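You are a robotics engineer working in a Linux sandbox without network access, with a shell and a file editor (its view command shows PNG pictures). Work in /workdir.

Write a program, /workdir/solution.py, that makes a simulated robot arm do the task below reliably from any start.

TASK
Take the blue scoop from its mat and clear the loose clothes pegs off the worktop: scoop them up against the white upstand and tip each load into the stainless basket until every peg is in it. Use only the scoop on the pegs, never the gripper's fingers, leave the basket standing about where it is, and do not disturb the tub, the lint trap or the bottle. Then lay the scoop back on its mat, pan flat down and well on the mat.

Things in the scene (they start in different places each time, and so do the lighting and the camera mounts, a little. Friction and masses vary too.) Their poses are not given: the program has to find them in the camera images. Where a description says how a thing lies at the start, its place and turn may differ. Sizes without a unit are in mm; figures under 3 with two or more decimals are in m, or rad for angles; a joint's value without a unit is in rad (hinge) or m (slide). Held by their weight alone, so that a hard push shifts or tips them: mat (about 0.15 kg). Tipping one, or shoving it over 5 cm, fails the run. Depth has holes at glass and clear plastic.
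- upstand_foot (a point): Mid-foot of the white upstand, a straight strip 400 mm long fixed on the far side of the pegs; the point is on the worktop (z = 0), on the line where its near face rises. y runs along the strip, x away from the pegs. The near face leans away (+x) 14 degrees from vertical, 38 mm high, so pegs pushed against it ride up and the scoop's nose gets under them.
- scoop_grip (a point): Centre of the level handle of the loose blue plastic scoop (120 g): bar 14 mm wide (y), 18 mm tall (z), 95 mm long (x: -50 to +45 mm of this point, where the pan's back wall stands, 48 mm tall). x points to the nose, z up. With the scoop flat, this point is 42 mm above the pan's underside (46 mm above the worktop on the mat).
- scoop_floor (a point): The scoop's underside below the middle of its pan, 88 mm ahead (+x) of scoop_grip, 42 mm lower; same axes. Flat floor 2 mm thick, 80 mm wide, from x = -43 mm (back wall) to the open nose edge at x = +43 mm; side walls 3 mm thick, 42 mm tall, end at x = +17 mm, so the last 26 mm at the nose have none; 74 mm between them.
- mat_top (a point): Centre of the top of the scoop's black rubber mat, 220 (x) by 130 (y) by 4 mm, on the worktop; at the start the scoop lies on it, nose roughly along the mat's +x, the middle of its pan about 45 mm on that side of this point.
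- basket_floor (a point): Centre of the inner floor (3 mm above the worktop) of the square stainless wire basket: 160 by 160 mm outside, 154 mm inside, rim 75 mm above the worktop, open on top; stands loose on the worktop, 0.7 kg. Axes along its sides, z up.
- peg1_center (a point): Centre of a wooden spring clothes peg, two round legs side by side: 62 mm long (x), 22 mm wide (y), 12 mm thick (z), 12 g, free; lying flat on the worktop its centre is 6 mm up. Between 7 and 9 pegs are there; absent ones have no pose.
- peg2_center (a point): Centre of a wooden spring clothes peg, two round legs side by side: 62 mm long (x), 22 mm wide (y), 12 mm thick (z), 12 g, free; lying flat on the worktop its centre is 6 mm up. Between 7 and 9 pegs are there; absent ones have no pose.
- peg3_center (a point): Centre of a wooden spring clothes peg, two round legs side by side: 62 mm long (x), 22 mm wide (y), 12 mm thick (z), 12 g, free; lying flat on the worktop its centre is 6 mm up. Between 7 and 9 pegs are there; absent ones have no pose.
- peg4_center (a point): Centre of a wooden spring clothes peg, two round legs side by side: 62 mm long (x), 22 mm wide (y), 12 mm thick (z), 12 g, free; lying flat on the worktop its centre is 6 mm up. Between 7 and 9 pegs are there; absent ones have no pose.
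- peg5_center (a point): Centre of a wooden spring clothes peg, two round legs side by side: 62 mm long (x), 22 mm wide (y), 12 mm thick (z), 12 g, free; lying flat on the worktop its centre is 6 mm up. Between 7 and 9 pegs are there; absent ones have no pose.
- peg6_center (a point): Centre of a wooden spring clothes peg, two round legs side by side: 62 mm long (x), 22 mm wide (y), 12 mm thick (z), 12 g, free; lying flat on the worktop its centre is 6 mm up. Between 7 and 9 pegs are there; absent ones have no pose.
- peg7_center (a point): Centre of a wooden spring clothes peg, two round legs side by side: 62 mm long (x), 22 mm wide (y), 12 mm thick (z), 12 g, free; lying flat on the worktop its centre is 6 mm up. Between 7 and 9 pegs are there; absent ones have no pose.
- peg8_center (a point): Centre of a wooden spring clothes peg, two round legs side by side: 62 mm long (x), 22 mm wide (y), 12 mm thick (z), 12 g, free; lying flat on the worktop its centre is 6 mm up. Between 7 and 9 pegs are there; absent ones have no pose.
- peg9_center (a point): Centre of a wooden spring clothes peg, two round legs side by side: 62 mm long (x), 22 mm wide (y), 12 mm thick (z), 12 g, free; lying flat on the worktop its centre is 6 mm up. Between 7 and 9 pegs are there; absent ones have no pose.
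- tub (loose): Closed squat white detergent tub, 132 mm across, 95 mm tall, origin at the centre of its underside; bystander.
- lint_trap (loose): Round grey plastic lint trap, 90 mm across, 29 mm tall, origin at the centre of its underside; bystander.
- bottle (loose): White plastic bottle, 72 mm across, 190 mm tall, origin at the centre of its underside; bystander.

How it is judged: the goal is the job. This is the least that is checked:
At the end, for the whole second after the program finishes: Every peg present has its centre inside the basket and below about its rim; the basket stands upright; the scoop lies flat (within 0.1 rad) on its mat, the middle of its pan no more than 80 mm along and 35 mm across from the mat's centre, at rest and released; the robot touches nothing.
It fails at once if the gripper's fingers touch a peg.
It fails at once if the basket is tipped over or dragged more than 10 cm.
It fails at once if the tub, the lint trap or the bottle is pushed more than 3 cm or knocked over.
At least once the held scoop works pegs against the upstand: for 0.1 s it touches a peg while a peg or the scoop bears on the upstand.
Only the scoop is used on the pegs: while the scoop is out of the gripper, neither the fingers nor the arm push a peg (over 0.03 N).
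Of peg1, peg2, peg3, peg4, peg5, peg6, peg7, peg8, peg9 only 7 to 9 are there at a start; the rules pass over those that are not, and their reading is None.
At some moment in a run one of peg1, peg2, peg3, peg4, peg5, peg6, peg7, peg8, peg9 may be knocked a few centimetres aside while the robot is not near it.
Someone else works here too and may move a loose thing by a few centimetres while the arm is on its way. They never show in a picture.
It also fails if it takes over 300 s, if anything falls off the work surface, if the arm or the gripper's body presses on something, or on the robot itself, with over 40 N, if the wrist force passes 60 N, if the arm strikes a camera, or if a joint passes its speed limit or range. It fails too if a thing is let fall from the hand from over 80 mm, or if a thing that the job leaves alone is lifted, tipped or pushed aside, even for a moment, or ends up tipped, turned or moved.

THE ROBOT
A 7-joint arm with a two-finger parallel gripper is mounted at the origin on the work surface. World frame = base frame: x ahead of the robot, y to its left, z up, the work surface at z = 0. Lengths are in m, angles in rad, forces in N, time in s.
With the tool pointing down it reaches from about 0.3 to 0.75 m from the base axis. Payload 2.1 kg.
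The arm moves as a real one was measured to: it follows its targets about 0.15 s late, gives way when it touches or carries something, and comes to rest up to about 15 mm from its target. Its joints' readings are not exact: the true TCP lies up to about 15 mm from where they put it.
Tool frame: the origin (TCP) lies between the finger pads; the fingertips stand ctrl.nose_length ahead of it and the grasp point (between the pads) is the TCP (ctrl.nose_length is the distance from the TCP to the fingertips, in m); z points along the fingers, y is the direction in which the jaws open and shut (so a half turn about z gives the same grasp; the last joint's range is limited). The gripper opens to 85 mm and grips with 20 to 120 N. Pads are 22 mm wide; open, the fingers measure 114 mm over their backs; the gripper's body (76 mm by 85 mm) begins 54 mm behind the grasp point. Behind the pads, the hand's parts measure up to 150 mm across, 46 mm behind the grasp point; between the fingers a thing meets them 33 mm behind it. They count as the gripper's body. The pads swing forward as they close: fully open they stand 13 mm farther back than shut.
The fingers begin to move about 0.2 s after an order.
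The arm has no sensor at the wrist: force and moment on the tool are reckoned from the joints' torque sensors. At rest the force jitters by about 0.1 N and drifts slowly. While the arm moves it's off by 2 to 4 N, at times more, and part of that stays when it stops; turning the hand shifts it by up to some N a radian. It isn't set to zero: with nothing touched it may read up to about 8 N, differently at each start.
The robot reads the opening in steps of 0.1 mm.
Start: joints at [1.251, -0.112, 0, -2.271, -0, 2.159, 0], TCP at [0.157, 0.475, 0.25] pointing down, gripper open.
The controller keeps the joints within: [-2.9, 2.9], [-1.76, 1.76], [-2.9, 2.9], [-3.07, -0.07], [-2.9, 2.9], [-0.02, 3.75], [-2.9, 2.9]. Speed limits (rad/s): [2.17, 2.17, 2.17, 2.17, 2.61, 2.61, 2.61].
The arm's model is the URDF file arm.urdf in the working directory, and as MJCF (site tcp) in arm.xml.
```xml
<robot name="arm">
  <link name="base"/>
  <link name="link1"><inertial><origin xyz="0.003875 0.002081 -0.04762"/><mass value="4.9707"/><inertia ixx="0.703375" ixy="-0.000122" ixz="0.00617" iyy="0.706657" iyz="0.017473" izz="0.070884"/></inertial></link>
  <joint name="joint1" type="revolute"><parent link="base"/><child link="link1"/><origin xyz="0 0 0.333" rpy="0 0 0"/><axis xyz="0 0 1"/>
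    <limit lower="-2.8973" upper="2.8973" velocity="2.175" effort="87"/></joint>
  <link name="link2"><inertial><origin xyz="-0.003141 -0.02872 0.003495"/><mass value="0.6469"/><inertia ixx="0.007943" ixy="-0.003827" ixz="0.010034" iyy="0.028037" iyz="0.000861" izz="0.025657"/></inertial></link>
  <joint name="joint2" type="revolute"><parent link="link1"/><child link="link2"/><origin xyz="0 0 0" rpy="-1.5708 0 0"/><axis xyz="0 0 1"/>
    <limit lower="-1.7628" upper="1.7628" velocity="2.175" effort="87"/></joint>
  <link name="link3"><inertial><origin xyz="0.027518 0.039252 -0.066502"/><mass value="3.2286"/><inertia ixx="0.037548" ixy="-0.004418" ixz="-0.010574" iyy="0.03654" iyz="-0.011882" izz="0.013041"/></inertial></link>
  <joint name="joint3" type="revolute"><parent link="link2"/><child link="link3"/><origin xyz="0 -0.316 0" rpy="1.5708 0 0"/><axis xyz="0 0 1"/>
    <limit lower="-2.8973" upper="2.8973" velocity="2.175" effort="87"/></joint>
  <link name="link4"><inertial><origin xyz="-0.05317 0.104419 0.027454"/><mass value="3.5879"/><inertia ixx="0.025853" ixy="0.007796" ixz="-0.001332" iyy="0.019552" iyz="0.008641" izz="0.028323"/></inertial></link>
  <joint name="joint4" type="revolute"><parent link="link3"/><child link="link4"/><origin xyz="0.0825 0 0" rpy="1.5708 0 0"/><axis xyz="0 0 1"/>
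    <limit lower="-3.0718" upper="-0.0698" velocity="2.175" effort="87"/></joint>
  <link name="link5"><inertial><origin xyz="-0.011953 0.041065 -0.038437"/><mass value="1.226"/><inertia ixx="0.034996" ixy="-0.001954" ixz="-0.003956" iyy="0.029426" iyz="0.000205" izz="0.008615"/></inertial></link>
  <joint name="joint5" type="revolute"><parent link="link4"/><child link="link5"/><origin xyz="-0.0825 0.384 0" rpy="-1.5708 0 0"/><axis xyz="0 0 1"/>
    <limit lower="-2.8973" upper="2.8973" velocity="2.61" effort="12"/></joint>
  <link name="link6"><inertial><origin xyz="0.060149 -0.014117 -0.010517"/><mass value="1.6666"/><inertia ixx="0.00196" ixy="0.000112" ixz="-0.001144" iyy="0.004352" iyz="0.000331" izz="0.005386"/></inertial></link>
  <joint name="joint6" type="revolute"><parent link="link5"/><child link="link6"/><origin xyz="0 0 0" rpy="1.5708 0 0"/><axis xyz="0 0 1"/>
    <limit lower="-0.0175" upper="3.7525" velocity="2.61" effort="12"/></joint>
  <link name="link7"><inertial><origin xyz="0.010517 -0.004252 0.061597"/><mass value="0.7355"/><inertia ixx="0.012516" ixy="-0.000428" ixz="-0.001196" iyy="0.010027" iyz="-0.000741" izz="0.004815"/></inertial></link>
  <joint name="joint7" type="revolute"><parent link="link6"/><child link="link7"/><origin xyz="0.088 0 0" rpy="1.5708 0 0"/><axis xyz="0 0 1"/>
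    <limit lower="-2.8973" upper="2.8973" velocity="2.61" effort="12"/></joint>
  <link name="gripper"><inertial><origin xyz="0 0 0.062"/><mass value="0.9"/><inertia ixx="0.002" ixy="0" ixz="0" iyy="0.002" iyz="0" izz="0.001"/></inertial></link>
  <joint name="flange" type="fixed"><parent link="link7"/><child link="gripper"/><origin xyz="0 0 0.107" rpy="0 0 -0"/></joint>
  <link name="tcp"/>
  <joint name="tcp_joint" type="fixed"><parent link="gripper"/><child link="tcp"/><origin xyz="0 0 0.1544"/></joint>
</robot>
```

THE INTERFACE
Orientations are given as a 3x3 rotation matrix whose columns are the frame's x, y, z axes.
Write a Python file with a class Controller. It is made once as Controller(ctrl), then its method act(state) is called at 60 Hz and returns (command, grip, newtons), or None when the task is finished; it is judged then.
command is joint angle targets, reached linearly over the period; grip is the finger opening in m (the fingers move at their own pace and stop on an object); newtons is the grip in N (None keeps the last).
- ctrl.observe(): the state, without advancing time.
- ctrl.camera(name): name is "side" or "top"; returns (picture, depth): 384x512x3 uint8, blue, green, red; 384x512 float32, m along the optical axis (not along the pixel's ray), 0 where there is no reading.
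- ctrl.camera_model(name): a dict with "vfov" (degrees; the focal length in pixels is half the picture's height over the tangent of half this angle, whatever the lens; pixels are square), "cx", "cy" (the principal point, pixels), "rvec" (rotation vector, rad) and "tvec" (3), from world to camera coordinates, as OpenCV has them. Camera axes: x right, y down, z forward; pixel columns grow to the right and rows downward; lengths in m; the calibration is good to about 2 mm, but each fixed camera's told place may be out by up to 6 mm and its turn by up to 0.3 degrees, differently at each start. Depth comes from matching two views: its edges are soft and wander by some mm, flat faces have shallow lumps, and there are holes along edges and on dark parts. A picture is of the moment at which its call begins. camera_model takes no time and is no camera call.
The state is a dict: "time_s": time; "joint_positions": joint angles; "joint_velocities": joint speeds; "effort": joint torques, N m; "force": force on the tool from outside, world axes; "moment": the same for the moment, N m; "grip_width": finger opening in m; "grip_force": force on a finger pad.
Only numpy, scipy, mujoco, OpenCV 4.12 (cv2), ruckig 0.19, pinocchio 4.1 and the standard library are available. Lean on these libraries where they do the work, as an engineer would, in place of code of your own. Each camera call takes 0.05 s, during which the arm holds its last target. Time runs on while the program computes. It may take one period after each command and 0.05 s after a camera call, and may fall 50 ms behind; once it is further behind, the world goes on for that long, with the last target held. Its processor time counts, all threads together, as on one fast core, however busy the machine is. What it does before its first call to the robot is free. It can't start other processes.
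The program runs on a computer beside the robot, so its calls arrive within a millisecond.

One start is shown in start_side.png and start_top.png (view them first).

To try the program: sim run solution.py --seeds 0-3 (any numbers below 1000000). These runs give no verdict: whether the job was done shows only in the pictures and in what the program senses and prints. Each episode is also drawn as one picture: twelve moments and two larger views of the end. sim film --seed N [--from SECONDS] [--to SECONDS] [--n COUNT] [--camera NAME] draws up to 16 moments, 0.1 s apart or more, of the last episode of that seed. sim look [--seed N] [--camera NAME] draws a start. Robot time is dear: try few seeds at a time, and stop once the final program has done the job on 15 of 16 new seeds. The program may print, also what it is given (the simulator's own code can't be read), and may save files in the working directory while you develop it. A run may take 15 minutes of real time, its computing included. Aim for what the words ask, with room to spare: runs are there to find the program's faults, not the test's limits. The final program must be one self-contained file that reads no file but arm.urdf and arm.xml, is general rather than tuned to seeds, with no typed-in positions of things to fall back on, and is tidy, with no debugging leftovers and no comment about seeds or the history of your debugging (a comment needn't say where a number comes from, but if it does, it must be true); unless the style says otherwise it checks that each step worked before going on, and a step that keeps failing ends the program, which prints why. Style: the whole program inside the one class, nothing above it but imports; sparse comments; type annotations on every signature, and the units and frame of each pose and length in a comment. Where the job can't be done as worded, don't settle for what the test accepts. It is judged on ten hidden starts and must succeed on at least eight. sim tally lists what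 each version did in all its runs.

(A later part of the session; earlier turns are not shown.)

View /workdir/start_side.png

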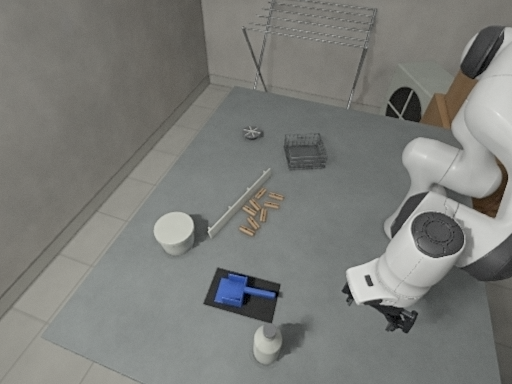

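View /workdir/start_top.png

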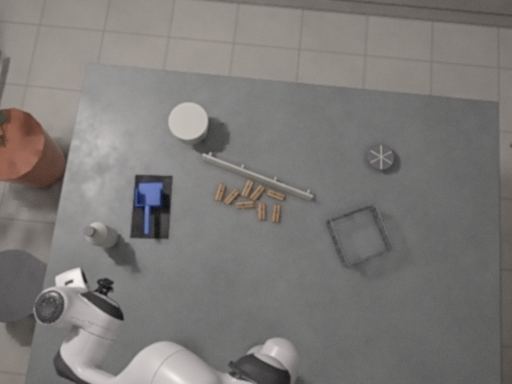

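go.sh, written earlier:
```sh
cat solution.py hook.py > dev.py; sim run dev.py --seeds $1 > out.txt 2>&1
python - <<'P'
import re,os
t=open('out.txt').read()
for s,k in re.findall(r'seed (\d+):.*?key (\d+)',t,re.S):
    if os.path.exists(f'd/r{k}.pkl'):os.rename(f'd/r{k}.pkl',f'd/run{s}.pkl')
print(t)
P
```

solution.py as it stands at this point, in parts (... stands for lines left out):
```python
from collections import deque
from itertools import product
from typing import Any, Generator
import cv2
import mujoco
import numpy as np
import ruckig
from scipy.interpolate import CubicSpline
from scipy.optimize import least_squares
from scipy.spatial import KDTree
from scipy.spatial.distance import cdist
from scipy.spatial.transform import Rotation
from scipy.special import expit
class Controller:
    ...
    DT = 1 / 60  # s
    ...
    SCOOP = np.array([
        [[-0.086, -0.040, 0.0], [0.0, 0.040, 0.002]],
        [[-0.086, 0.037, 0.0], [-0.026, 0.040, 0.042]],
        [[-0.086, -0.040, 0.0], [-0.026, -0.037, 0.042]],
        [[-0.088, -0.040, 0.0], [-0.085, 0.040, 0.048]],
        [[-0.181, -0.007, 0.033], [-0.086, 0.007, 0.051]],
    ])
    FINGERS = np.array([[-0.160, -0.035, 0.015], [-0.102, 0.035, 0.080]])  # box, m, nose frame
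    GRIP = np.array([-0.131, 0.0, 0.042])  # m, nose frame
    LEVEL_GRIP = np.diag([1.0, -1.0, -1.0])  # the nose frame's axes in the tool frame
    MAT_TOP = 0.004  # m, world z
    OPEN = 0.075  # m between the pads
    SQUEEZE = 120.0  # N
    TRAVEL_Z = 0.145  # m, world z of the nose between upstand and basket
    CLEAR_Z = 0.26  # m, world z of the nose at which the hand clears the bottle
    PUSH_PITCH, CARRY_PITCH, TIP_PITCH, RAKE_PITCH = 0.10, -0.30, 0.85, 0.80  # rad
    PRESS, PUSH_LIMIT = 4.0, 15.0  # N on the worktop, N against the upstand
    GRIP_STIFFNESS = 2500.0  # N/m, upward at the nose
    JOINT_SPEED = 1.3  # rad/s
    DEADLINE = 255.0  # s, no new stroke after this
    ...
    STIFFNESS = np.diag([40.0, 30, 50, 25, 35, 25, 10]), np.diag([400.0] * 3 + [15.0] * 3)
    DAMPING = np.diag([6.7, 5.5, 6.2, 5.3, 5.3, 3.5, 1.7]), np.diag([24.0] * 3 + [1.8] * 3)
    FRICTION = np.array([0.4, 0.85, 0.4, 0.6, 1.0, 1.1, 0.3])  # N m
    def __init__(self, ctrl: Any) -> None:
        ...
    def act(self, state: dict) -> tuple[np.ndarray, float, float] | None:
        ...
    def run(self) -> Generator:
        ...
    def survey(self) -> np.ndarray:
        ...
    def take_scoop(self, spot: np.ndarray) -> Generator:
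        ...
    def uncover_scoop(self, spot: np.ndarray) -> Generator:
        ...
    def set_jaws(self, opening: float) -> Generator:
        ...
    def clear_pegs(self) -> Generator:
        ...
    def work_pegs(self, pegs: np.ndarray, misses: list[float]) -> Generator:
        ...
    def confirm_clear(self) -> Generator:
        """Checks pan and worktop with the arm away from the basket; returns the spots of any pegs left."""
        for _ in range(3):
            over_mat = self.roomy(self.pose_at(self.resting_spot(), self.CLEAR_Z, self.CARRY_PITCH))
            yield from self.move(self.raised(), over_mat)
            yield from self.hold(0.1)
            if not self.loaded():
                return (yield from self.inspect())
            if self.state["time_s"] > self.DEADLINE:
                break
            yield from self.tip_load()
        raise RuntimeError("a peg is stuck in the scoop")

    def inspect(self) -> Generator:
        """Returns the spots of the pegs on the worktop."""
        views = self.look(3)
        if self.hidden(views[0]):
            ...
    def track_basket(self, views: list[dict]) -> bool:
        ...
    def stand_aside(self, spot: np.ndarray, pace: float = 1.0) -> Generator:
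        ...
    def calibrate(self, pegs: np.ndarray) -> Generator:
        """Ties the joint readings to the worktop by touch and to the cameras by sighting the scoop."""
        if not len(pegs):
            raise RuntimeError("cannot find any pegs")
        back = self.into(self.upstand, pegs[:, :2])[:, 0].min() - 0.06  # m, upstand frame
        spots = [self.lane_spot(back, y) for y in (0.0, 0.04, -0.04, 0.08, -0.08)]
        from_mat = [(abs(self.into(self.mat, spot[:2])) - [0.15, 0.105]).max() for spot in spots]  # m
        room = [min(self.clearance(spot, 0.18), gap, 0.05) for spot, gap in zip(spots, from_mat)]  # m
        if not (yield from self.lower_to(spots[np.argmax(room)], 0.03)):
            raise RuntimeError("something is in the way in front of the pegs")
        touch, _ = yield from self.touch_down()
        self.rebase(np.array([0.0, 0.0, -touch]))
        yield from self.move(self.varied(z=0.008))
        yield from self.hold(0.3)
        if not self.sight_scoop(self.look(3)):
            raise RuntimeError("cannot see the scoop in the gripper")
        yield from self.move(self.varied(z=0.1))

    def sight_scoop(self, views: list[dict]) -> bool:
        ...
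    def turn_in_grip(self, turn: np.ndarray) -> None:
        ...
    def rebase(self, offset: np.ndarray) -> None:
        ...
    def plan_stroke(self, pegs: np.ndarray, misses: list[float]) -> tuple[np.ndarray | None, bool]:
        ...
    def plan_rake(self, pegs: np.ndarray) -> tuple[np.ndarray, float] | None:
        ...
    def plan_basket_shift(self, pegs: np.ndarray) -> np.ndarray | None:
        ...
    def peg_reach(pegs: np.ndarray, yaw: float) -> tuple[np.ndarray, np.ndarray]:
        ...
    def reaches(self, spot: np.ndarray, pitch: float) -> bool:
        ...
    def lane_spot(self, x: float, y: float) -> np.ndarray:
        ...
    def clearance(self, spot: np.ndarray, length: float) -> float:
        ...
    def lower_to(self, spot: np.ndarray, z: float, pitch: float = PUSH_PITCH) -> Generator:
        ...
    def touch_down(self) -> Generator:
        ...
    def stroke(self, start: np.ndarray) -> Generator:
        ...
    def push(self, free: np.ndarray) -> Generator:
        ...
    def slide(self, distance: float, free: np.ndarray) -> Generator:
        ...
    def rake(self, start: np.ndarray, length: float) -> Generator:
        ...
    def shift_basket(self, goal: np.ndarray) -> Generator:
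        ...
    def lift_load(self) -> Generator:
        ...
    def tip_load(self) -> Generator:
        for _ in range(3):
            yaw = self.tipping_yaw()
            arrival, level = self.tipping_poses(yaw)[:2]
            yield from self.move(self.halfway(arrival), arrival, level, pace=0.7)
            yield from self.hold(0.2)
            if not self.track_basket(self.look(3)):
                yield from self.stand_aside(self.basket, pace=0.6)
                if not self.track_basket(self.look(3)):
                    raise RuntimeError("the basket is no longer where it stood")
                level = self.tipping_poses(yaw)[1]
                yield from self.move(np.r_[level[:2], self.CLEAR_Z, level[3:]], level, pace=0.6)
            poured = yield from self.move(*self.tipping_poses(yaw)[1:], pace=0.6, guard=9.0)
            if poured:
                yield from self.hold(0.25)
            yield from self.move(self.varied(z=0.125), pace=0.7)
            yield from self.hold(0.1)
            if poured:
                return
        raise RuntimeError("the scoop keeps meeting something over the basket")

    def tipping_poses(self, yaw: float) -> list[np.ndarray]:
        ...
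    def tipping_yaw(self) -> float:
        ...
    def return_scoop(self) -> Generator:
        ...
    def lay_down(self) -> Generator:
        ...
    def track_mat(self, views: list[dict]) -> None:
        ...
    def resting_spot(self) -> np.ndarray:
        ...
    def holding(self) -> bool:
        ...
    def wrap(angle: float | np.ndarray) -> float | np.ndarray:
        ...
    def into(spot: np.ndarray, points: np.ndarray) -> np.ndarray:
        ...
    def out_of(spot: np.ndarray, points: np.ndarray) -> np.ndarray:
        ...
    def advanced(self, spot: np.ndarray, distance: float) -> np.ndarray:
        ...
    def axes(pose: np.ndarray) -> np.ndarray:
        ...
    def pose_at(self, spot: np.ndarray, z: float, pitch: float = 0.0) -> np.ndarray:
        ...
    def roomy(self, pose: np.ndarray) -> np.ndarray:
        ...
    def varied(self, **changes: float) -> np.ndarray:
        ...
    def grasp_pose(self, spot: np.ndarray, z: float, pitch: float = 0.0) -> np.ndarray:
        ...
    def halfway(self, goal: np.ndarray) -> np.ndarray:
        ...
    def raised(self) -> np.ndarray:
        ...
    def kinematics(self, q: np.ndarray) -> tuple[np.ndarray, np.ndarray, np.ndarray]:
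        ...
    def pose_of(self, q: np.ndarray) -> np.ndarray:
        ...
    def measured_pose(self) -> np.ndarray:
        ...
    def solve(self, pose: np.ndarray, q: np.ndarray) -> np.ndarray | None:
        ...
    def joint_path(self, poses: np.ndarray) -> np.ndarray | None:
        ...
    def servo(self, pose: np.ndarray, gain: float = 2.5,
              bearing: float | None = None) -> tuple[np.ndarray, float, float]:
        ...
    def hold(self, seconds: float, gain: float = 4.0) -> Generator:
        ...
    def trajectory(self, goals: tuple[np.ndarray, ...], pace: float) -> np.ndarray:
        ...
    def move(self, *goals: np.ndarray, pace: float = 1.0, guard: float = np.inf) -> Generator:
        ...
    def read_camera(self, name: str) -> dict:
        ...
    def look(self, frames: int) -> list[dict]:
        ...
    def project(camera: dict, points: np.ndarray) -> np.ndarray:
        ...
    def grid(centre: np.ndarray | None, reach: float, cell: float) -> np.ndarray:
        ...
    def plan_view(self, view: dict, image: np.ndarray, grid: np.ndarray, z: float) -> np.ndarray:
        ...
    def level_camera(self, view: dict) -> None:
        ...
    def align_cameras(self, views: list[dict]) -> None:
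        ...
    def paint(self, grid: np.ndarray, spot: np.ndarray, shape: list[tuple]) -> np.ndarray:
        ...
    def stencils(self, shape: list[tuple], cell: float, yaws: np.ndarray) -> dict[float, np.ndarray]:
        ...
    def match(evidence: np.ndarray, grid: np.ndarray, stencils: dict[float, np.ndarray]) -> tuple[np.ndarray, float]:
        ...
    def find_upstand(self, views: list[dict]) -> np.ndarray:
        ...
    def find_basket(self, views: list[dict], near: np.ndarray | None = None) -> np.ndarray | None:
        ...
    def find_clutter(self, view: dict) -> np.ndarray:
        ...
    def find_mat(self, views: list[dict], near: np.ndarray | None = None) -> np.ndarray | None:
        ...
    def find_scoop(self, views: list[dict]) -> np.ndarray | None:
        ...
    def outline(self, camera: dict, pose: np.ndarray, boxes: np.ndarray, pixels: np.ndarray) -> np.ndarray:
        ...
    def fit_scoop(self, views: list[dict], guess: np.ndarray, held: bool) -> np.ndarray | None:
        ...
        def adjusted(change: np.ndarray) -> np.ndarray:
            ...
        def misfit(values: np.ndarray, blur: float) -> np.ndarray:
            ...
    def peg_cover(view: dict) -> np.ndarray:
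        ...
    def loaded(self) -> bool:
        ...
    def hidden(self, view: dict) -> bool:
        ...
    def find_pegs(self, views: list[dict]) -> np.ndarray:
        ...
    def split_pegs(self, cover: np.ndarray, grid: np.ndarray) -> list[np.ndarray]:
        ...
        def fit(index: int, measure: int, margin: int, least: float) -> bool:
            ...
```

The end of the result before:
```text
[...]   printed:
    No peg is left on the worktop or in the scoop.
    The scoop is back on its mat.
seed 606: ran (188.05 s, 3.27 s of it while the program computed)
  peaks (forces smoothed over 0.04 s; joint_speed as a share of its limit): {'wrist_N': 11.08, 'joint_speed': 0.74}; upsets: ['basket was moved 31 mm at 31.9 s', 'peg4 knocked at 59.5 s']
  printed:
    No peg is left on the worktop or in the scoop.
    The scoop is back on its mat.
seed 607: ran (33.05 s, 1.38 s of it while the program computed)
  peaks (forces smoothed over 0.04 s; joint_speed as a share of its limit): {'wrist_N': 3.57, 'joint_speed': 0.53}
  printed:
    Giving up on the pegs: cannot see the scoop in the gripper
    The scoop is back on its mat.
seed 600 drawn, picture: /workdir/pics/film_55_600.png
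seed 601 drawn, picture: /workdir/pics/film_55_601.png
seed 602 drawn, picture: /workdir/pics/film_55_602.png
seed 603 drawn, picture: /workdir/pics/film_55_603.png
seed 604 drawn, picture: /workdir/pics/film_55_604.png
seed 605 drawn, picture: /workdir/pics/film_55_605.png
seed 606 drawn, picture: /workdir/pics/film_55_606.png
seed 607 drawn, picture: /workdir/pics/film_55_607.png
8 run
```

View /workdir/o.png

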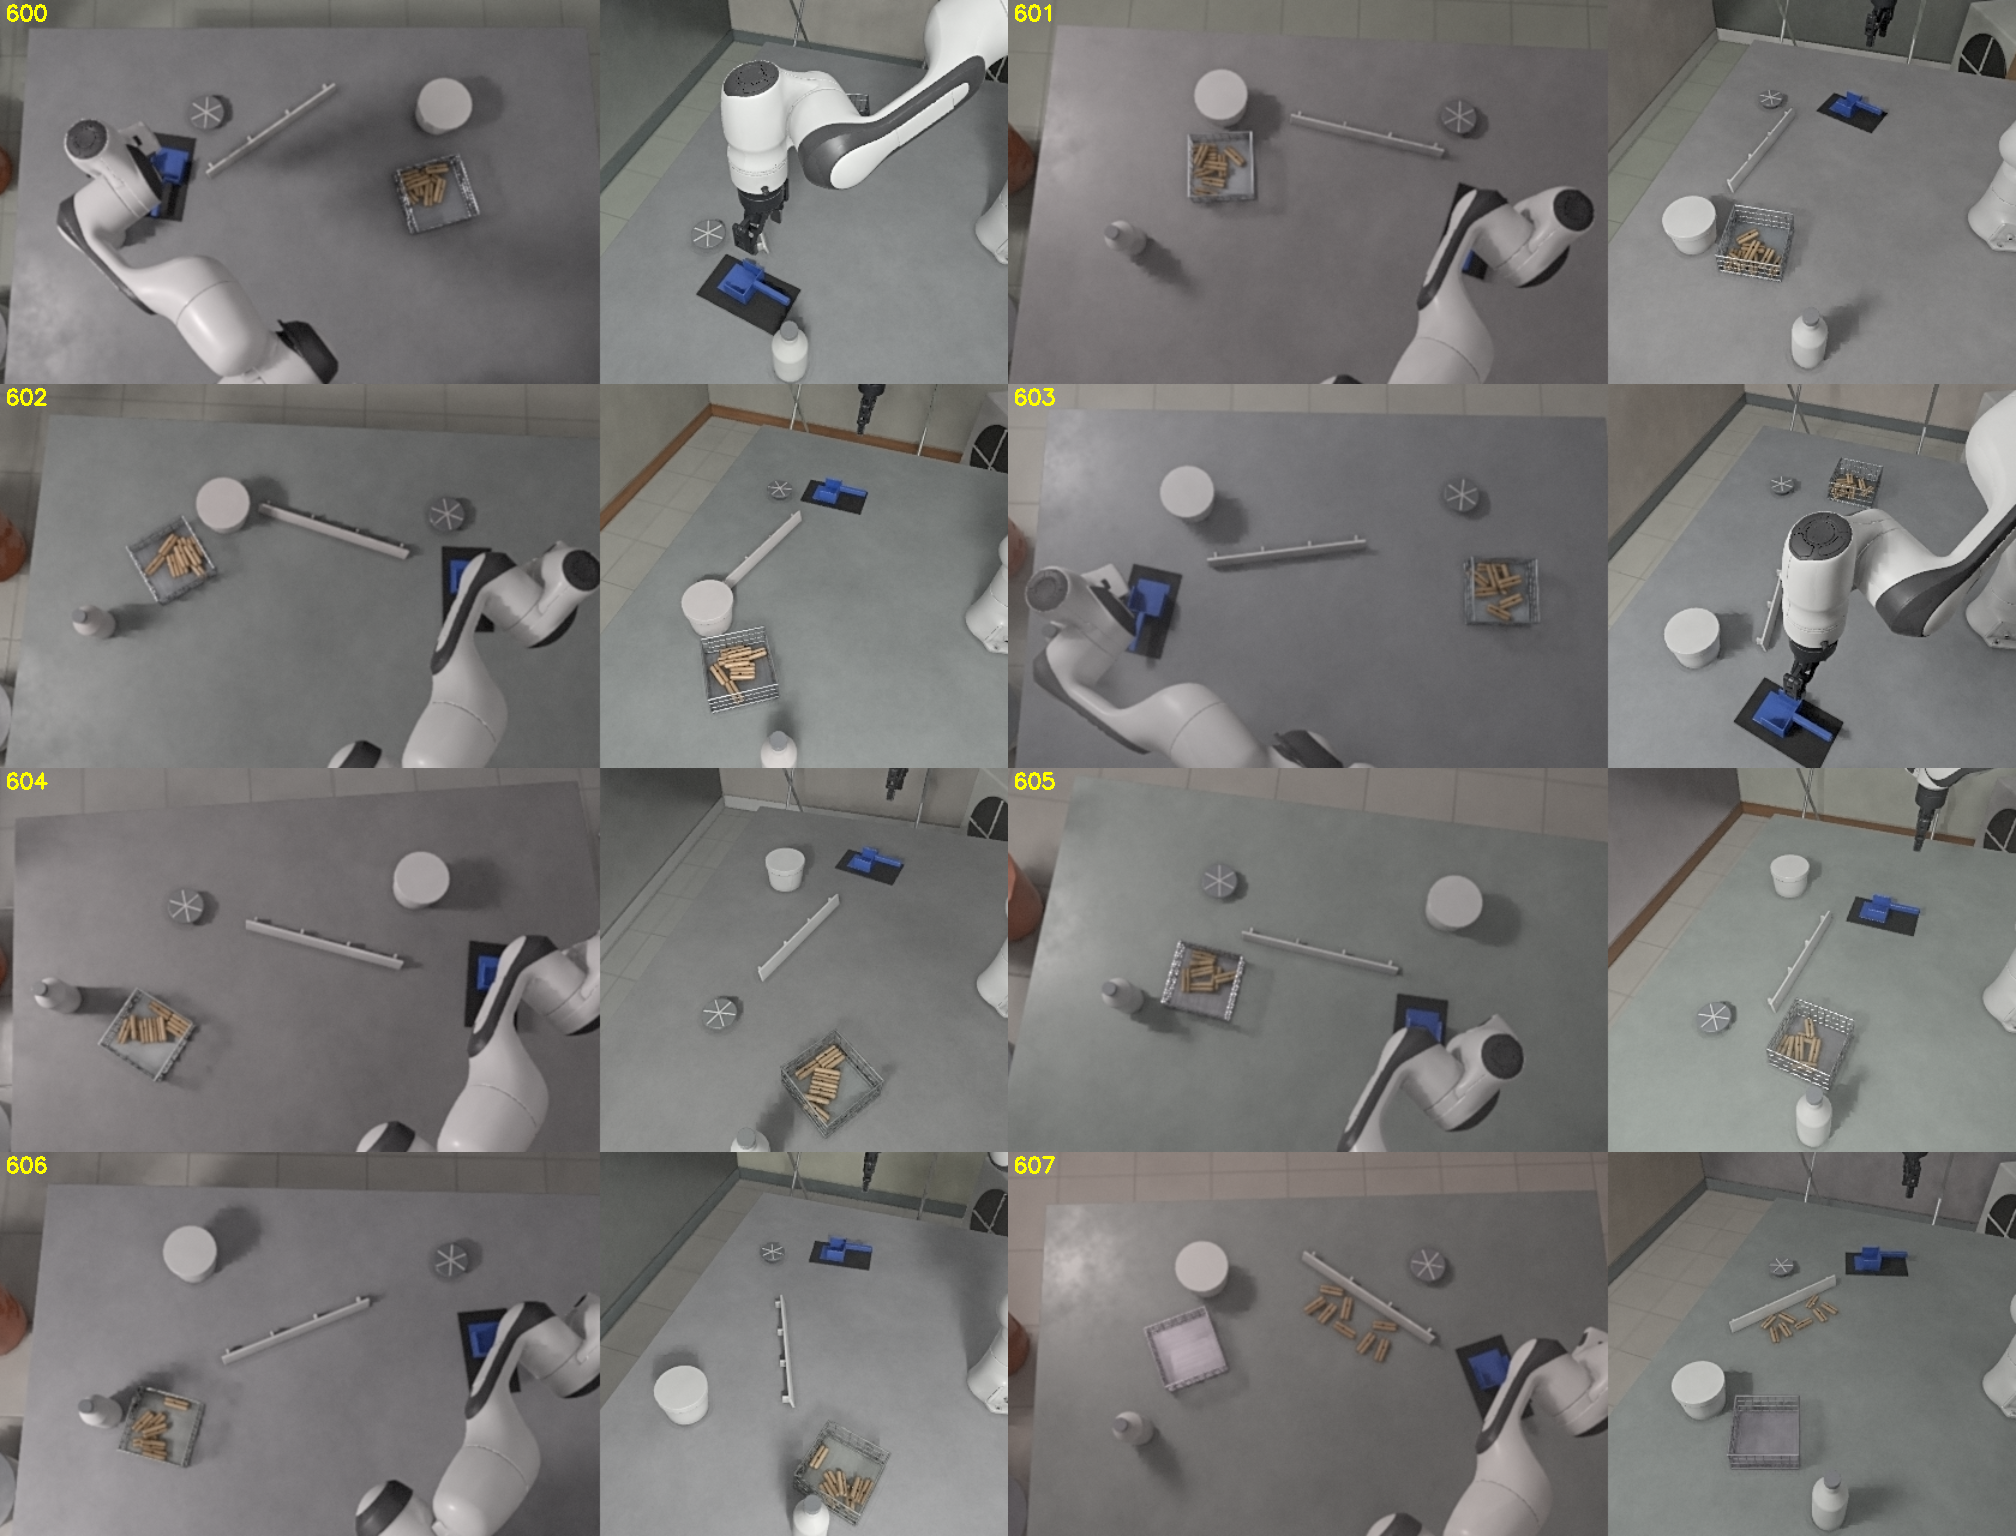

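```bash
cd /workdir && cat >> hook.py <<'E'
    def sight_scoop(s,V):
        g=s.measured_pose();r=super().sight_scoop(V)
        if not r: pickle.dump((V,g),open(f'd/sight{s.key}_{int(s.state["time_s"])}.pkl','wb'))
        return r
E
bash go.sh 607; ls d/sight*
```

```text
seed 607: ran (145.15 s, 3.92 s of it while the program computed)
  peaks (forces smoothed over 0.04 s; joint_speed as a share of its limit): {'wrist_N': 15.69, 'joint_speed': 0.55}; upsets: ['basket was moved 21 mm at 31.5 s']
  printed:
    key 68942
    0.0 basket [0.56  0.358 0.35 ]
    0.0 mat [ 0.464 -0.414  0.3  ]
    0.0 scoop [ 0.479 -0.461 -1.318]
    0.0 edges [-0.056 -0.726  0.96   0.726]
    6.9 scoop [ 0.482 -0.459 -1.3  ]
    9.6 sight None shift [0. 0. 0.]
    12.9 pegs 8 [[-85, -105, 14], [-92, -62, 179], [-47, 31, 22], [-95, 2, 89], [-28, -77, 119], [-83, 64, 172], [-29, 87, 112], [-85, 102, 157]]
    19.9 sight [ 0.002 -0.003  0.     0.     0.     0.   ] shift [0.    0.    0.001]
    21.2 stroke [-0.141 -0.078] 0.0
    24.1   turn [ 0.    -0.002  0.   ]
    27.5   push gap -0.000
    30.3   loaded True
    34.0 basket [0.58  0.362 0.35 ]
    38.2 pegs 7 [[-44, -149, 149], [-47, 31, 22], [-28, 90, 112], [-95, 2, 89], [-20, -78, 89], [-83, 64, 172], [-85, 102, 157]]
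    38.2 stroke [-0.092 -0.152] 0.0
    43.2   turn [0.    0.003 0.   ]
    45.7   push gap -0.000
    48.5   loaded True
    56.5 pegs 6 [[-83, 64, 172], [-47, 31, 22], [-95, 2, 89], [-28, 90, 112], [-85, 102, 157], [-20, -78, 89]]
    56.5 stroke [-0.134  0.094] 0.0
    60.8   turn [0.    0.013 0.   ]
    63.5   push gap 0.035
    65.7   push gap 0.002
    68.4   loaded True
    75.7 pegs 4 [[-47, 18, 149], [-95, 2, 89], [-14, 18, 104], [-20, -78, 89]]
    75.7 stroke [-0.124  0.018] 0.0
    80.0   turn [0.   0.01 0.  ]
    83.1   push gap 0.001
    85.9   loaded True
    93.3 pegs 2 [[-20, -78, 89], [-22, 15, 97]]
    93.3 stroke [-0.049 -0.078] 0.0
    97.9   turn [0.    0.011 0.   ]
    99.9   push gap 0.000
    102.7   loaded True
    110.5 pegs 1 [[-22, 15, 97]]
    110.5 stroke [-0.054  0.014] 0.0
    115.0   turn [0.    0.006 0.   ]
    116.9   push gap 0.001
    119.8   loaded True
    127.3 pegs 0 []
    133.5   loaded False
    133.5 pegs 0 []
    No peg is left on the worktop or in the scoop.
    136.2 sight [0.003 0.014 0.    0.    0.    0.   ] shift [ 0.002 -0.003  0.001]
    136.2 mat [ 0.464 -0.418  0.3  ]
    142.5 scoop [ 0.536 -0.394  0.314]
    142.5 mat [ 0.464 -0.414  0.3  ]
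    The scoop is back on its mat.
    142.5 END basket [0.58  0.362 0.35 ] pegs 0 pan on mat [ 0.031 -0.002]
seed 607 drawn, picture: /workdir/pics/film_56_607.png
1 run

ls: cannot access 'd/sight*': No such file or directory
```

```bash
cd /workdir && cat > hook2.py <<'E'

import pickle
Base=Controller
class Controller(Base):
    F=[]
    def fit_scoop(s,V,g,held):
        r=super().fit_scoop(V,g,held);s.F.append((s.state['time_s'],V,g,held,r));return r
    def act(s,st):
        if st['time_s']>20.8:
            pickle.dump(s.F,open('d/fits607.pkl','wb'));return None
        return super().act(st)
E
cat solution.py hook2.py > dev.py; sim run dev.py --seeds 607
cat > fv.py <<'E'
import pickle,cv2,numpy as np
from scipy.special import expit
import solution
from solution import Controller as C
c=C.__new__(C)
ls=solution.least_squares;last=[]
def L(*a,**k):
    r=ls(*a,**k);last.append(r);return r
solution.least_squares=L
rows=[]
for t,V,g,held,r in pickle.load(open('d/fits607.pkl','rb')):
    r=c.fit_scoop(V,g,held);print(t,held,None if r is None else (r-g).round(4),2*last[-1].cost,last[-1].x-1)
    row=[]
    for v in V:
        m=c.project(v['camera'],g[:3]+c.axes(g)@[-.08,0,.02]).astype(int);sl=np.s_[m[1]-45:m[1]+45,m[0]-45:m[0]+45]
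        cov=np.clip(v["blue"]/np.maximum(cv2.dilate(v["blue"],np.ones((5,5))),0.3),0,1)
        b=cv2.dilate(((v["height"]>g[2]+0.085)|(v["wood"]>0.1)).astype(np.uint8),np.ones((5,5)))
        px=np.stack(np.meshgrid(np.arange(512),np.arange(384)),-1).reshape(-1,2);gg=g.copy();gg[:2]+=last[-1].x[:2]-1
        o=expit(-c.outline(v['camera'],gg,c.SCOOP,px)/.4).reshape(384,512)
        if held:b=b|(c.outline(v['camera'],g,c.FINGERS[None],px)<=1).reshape(384,512)
        print('  max blue',v['blue'][sl].max())
        row+=[v['picture'][sl],(np.dstack([b*.7,o,expit(10*(cov-.45))])*255).astype(np.uint8)[sl]]
    rows.append(np.hstack(row))
cv2.imwrite('o.png',cv2.resize(np.vstack(rows),None,fx=4,fy=4,interpolation=0))
E
python fv.py
```

View /workdir/o.png

```text
seed 607: stopped at 20.81 s: the program stopped with an error, or used up its computing time (20.81 s, 1.21 s of it while the program computed)
  peaks (forces smoothed over 0.04 s; joint_speed as a share of its limit): {'wrist_N': 3.43, 'joint_speed': 0.53}
  printed:
    Traceback (most recent call last):
      File "/workdir/dev.py", line 1011, in act
        pickle.dump(s.F,open('d/fits607.pkl','wb'));return None
        ~~~~~~~~~~~^^^^^^^^^^^^^^^^^^^^^^^^^^^^^^^^
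    OSError: [Errno 27] File too large
seed 607 drawn, picture: /workdir/pics/film_57_607.png
1 run
Traceback (most recent call last):
  File "/workdir/fv.py", line 11, in <module>
    for t,V,g,held,r in pickle.load(open('d/fits607.pkl','rb')):
                        ~~~~~~~~~~~^^^^^^^^^^^^^^^^^^^^^^^^^^^^
_pickle.UnpicklingError: pickle data was truncated
```

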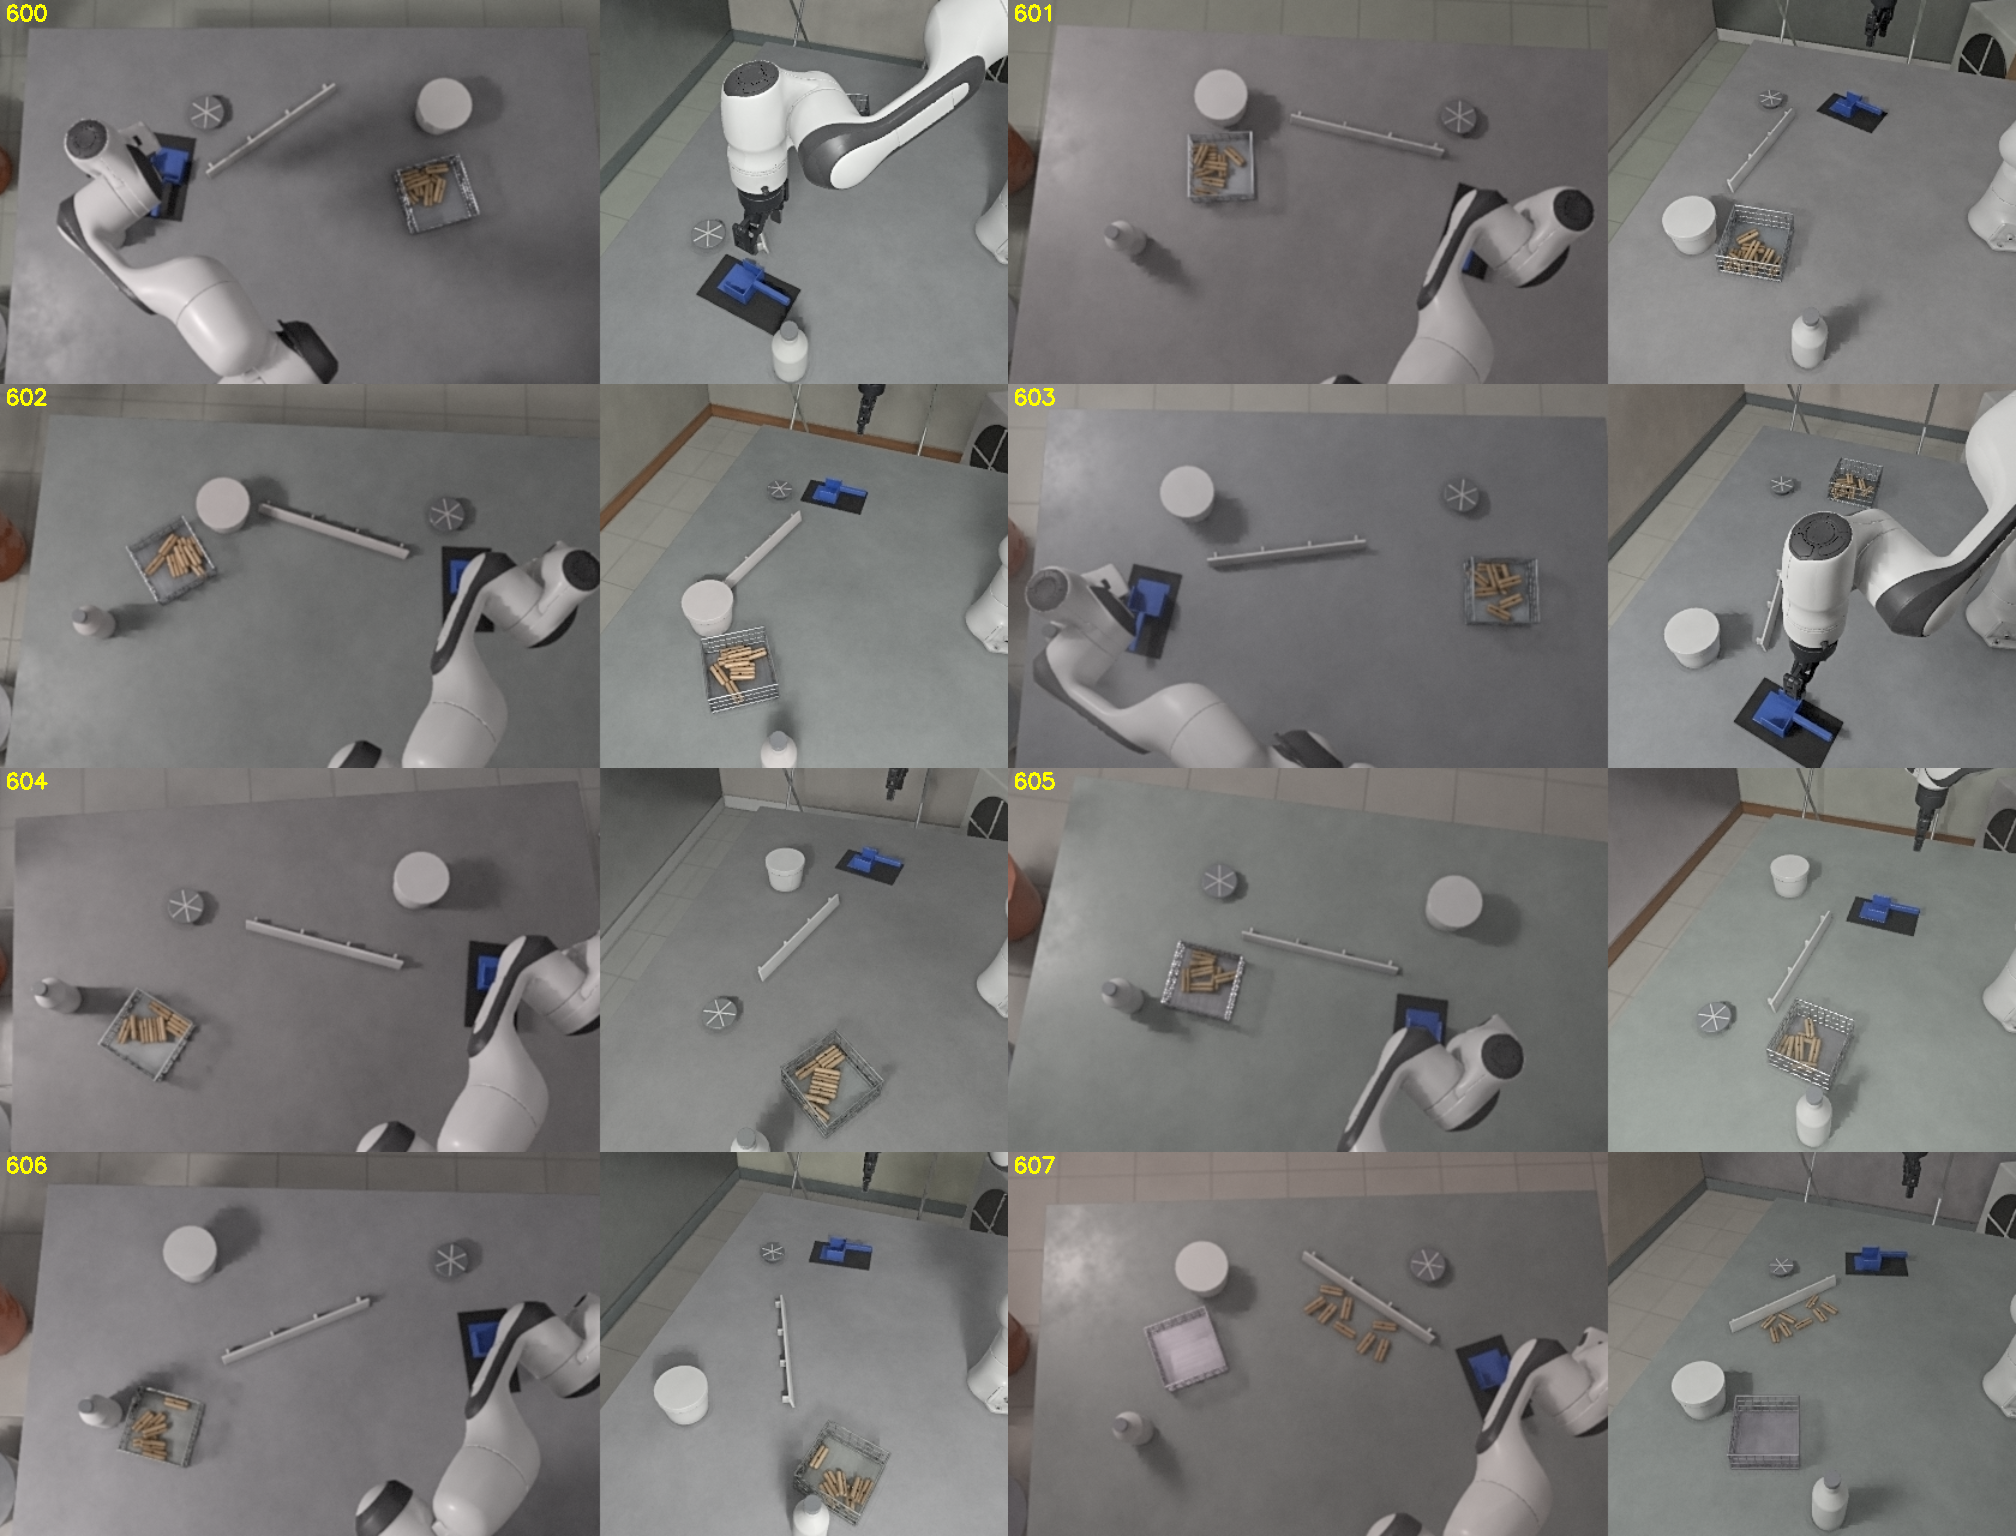

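```bash
cd /workdir && rm d/fits607.pkl && sed -i "s/s.F.append((s.state\['time_s'\],V,/s.F.append((s.state['time_s'],[dict(camera={a:b for a,b in v['camera'].items() if a!='rays'},picture=v['picture'],**{k:v[k].astype(np.float16) for k in ('height','blue','wood')}) for v in V],/" hook2.py && cat solution.py hook2.py > dev.py; sim run dev.py --seeds 607
sed -i "s/^    r=c.fit_scoop(V,g,held);/    [v.update({k:v[k].astype('f4') for k in ('height','blue','wood')}) for v in V];r=c.fit_scoop(V,g,held);/" fv.py; python fv.py
```

View /workdir/o.png

```text
seed 607: ran (22.12 s, 1.37 s of it while the program computed)
  peaks (forces smoothed over 0.04 s; joint_speed as a share of its limit): {'wrist_N': 3.3, 'joint_speed': 0.53}
  printed:
    Giving up on the pegs: cannot see the scoop in the gripper
seed 607 drawn, picture: /workdir/pics/film_58_607.png
1 run
0.0 False [0.0019 0.0043 0.     0.024  0.     0.    ] 62.53264527093897 [0.00188761 0.00431141 0.00239915]
  max blue 0.5566406
  max blue 0.58935547
6.9083 False [ 0.0049 -0.0039  0.      0.0422  0.      0.    ] 12.853288659250797 [ 0.00491938 -0.00393843  0.00421801]
  max blue 0.0079956055
  max blue 0.5673828
9.6167 True None 12.853288659250797 [ 0.00491938 -0.00393843  0.00421801]
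  max blue 0.011581421
  max blue 0.4387207
19.9667 True None 12.853288659250797 [ 0.00491938 -0.00393843  0.00421801]
  max blue 0.0115737915
  max blue 0.5888672
```

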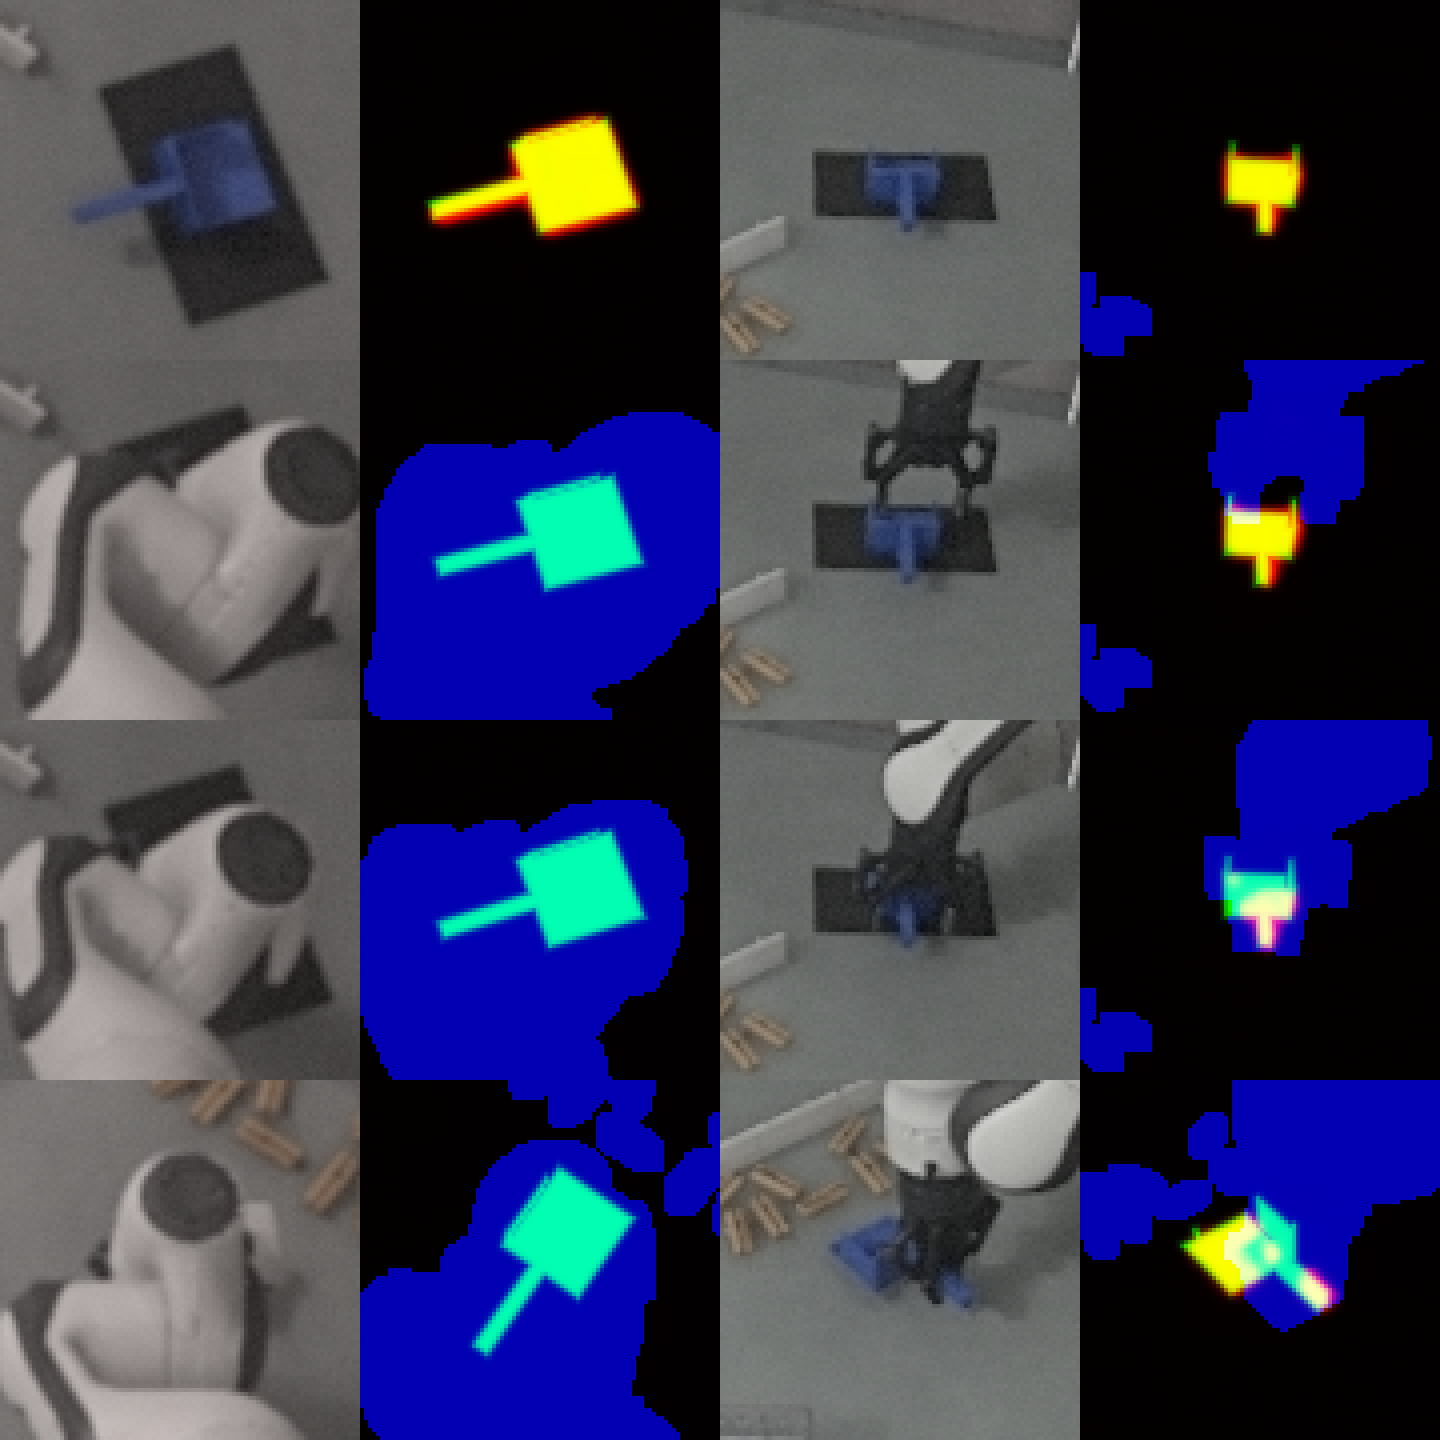

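```bash
cd /workdir && python - <<'E'
s=open('solution.py').read()
a='''        yield from self.hold(0.3)
        if not self.sight_scoop(self.look(3)):
            raise RuntimeError("cannot see the scoop in the gripper")
        yield from self.move(self.varied(z=0.1))
'''
b='''        for _ in range(3):
            yield from self.hold(0.3)
            seen = self.sight_scoop(self.look(3))
            yield from self.move(self.varied(z=0.11))
            if seen:
                return
            yield from self.show_pan()
        raise RuntimeError("cannot see the scoop in the gripper")

    def show_pan(self) -> Generator:
        """Swings the pan about the grip towards the side camera, out from behind the hand."""
        grip = self.advanced(self.pose[[0, 1, 3]], self.GRIP[0])  # spot
        grip[2] += np.copysign(0.5, self.into(grip, self.cameras["side"]["origin"][:2])[1])
        yield from self.move(self.roomy(self.pose_at(self.advanced(grip, -self.GRIP[0]), self.pose[2])))
'''
assert a in s
open('solution.py','w').write(s.replace(a,b))
h=open('hook.py').read()
h=h[:h.index('    def sight_scoop')]
open('hook.py','w').write(h)
open('hook3.py','w').write(h+'''    n=0
    def sight_scoop(s,V):
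        s.n+=1
        if s.n<3:
            s.fit_scoop(V,s.measured_pose(),True);return False
        return super().sight_scoop(V)
    def tip_load(s): raise RuntimeError('test over');yield
''')
E
cat solution.py hook3.py > dev.py; sim run dev.py --seeds 606-607 | grep -v pegs\ ; sim run solution.py --seeds 607
```

```text
seed 606: ran (46.49 s, 2.23 s of it while the program computed)
  peaks (forces smoothed over 0.04 s; joint_speed as a share of its limit): {'wrist_N': 9.64, 'joint_speed': 0.59}
  printed:
    key 87304
    0.0 basket [0.36  0.374 1.35 ]
    0.0 mat [ 0.544 -0.418  0.12 ]
    0.0 scoop [ 0.603 -0.405  0.386]
    0.0 edges [-0.052 -0.729  0.96   0.722]
    6.7 scoop [ 0.603 -0.4    0.395]
    9.4 sight [ 0.003 -0.004  0.     0.     0.     0.   ] shift [0. 0. 0.]
    19.6 sight [-0.006  0.003  0.     0.     0.     0.   ] shift [0.    0.    0.002]
    22.3 sight [-0.006  0.006  0.     0.     0.     0.   ] shift [0.    0.    0.002]
    24.0 sight [-0.008  0.009  0.     0.     0.     0.   ] shift [0.    0.    0.002]
    24.3 stroke [-0.145 -0.088] 0.0
    27.6   turn [0.    0.005 0.   ]
    31.2   push gap -0.002
    34.1   loaded True
    Giving up on the pegs: test over
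    37.7 sight [ 0.006 -0.001  0.     0.     0.     0.   ] shift [-0.008  0.009  0.002]
    37.7 mat [ 0.544 -0.418  0.12 ]
    43.7 scoop [ 0.62  -0.408  0.126]
    43.7 mat [ 0.544 -0.422  0.12 ]
    The scoop is back on its mat.
seed 607: ran (54.65 s, 2.55 s of it while the program computed)
  peaks (forces smoothed over 0.04 s; joint_speed as a share of its limit): {'wrist_N': 18.86, 'joint_speed': 0.53}
  printed:
    key 68942
    0.0 basket [0.56  0.358 0.35 ]
    0.0 mat [ 0.464 -0.414  0.3  ]
    0.0 scoop [ 0.479 -0.461 -1.318]
    0.0 edges [-0.056 -0.726  0.96   0.726]
    6.9 scoop [ 0.481 -0.46  -1.302]
    9.6 sight None shift [0. 0. 0.]
    20.0 sight None shift [0.    0.    0.001]
    22.6 sight [0.002 0.006 0.    0.    0.    0.   ] shift [0.    0.    0.001]
    24.3 sight [-0.     0.007  0.     0.     0.     0.   ] shift [0.    0.    0.001]
    24.6 stroke [-0.141 -0.078] 0.0
    28.0   turn [0.    0.001 0.   ]
    31.7   push gap 0.006
    33.9   push gap 0.006
    36.9   loaded True
    Giving up on the pegs: test over
    43.2 sight [0.002 0.004 0.    0.    0.    0.   ] shift [-0.     0.007  0.001]
    43.2 mat [ 0.464 -0.414  0.3  ]
    49.4 scoop None
    49.4 aside
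    51.7 scoop [ 0.537 -0.392  0.319]
    51.7 mat [ 0.464 -0.414  0.3  ]
    The scoop is back on its mat.
seed 606 drawn, picture: /workdir/pics/film_60_606.png
seed 607 drawn, picture: /workdir/pics/film_60_607.png
2 run
seed 607: ran (122.21 s, 2.99 s of it while the program computed)
  peaks (forces smoothed over 0.04 s; joint_speed as a share of its limit): {'wrist_N': 17.22, 'joint_speed': 0.54}; upsets: ['basket was moved 21 mm at 31.5 s']
  printed:
    No peg is left on the worktop or in the scoop.
    The scoop is back on its mat.
seed 607 drawn, picture: /workdir/pics/film_61_607.png
1 run
```

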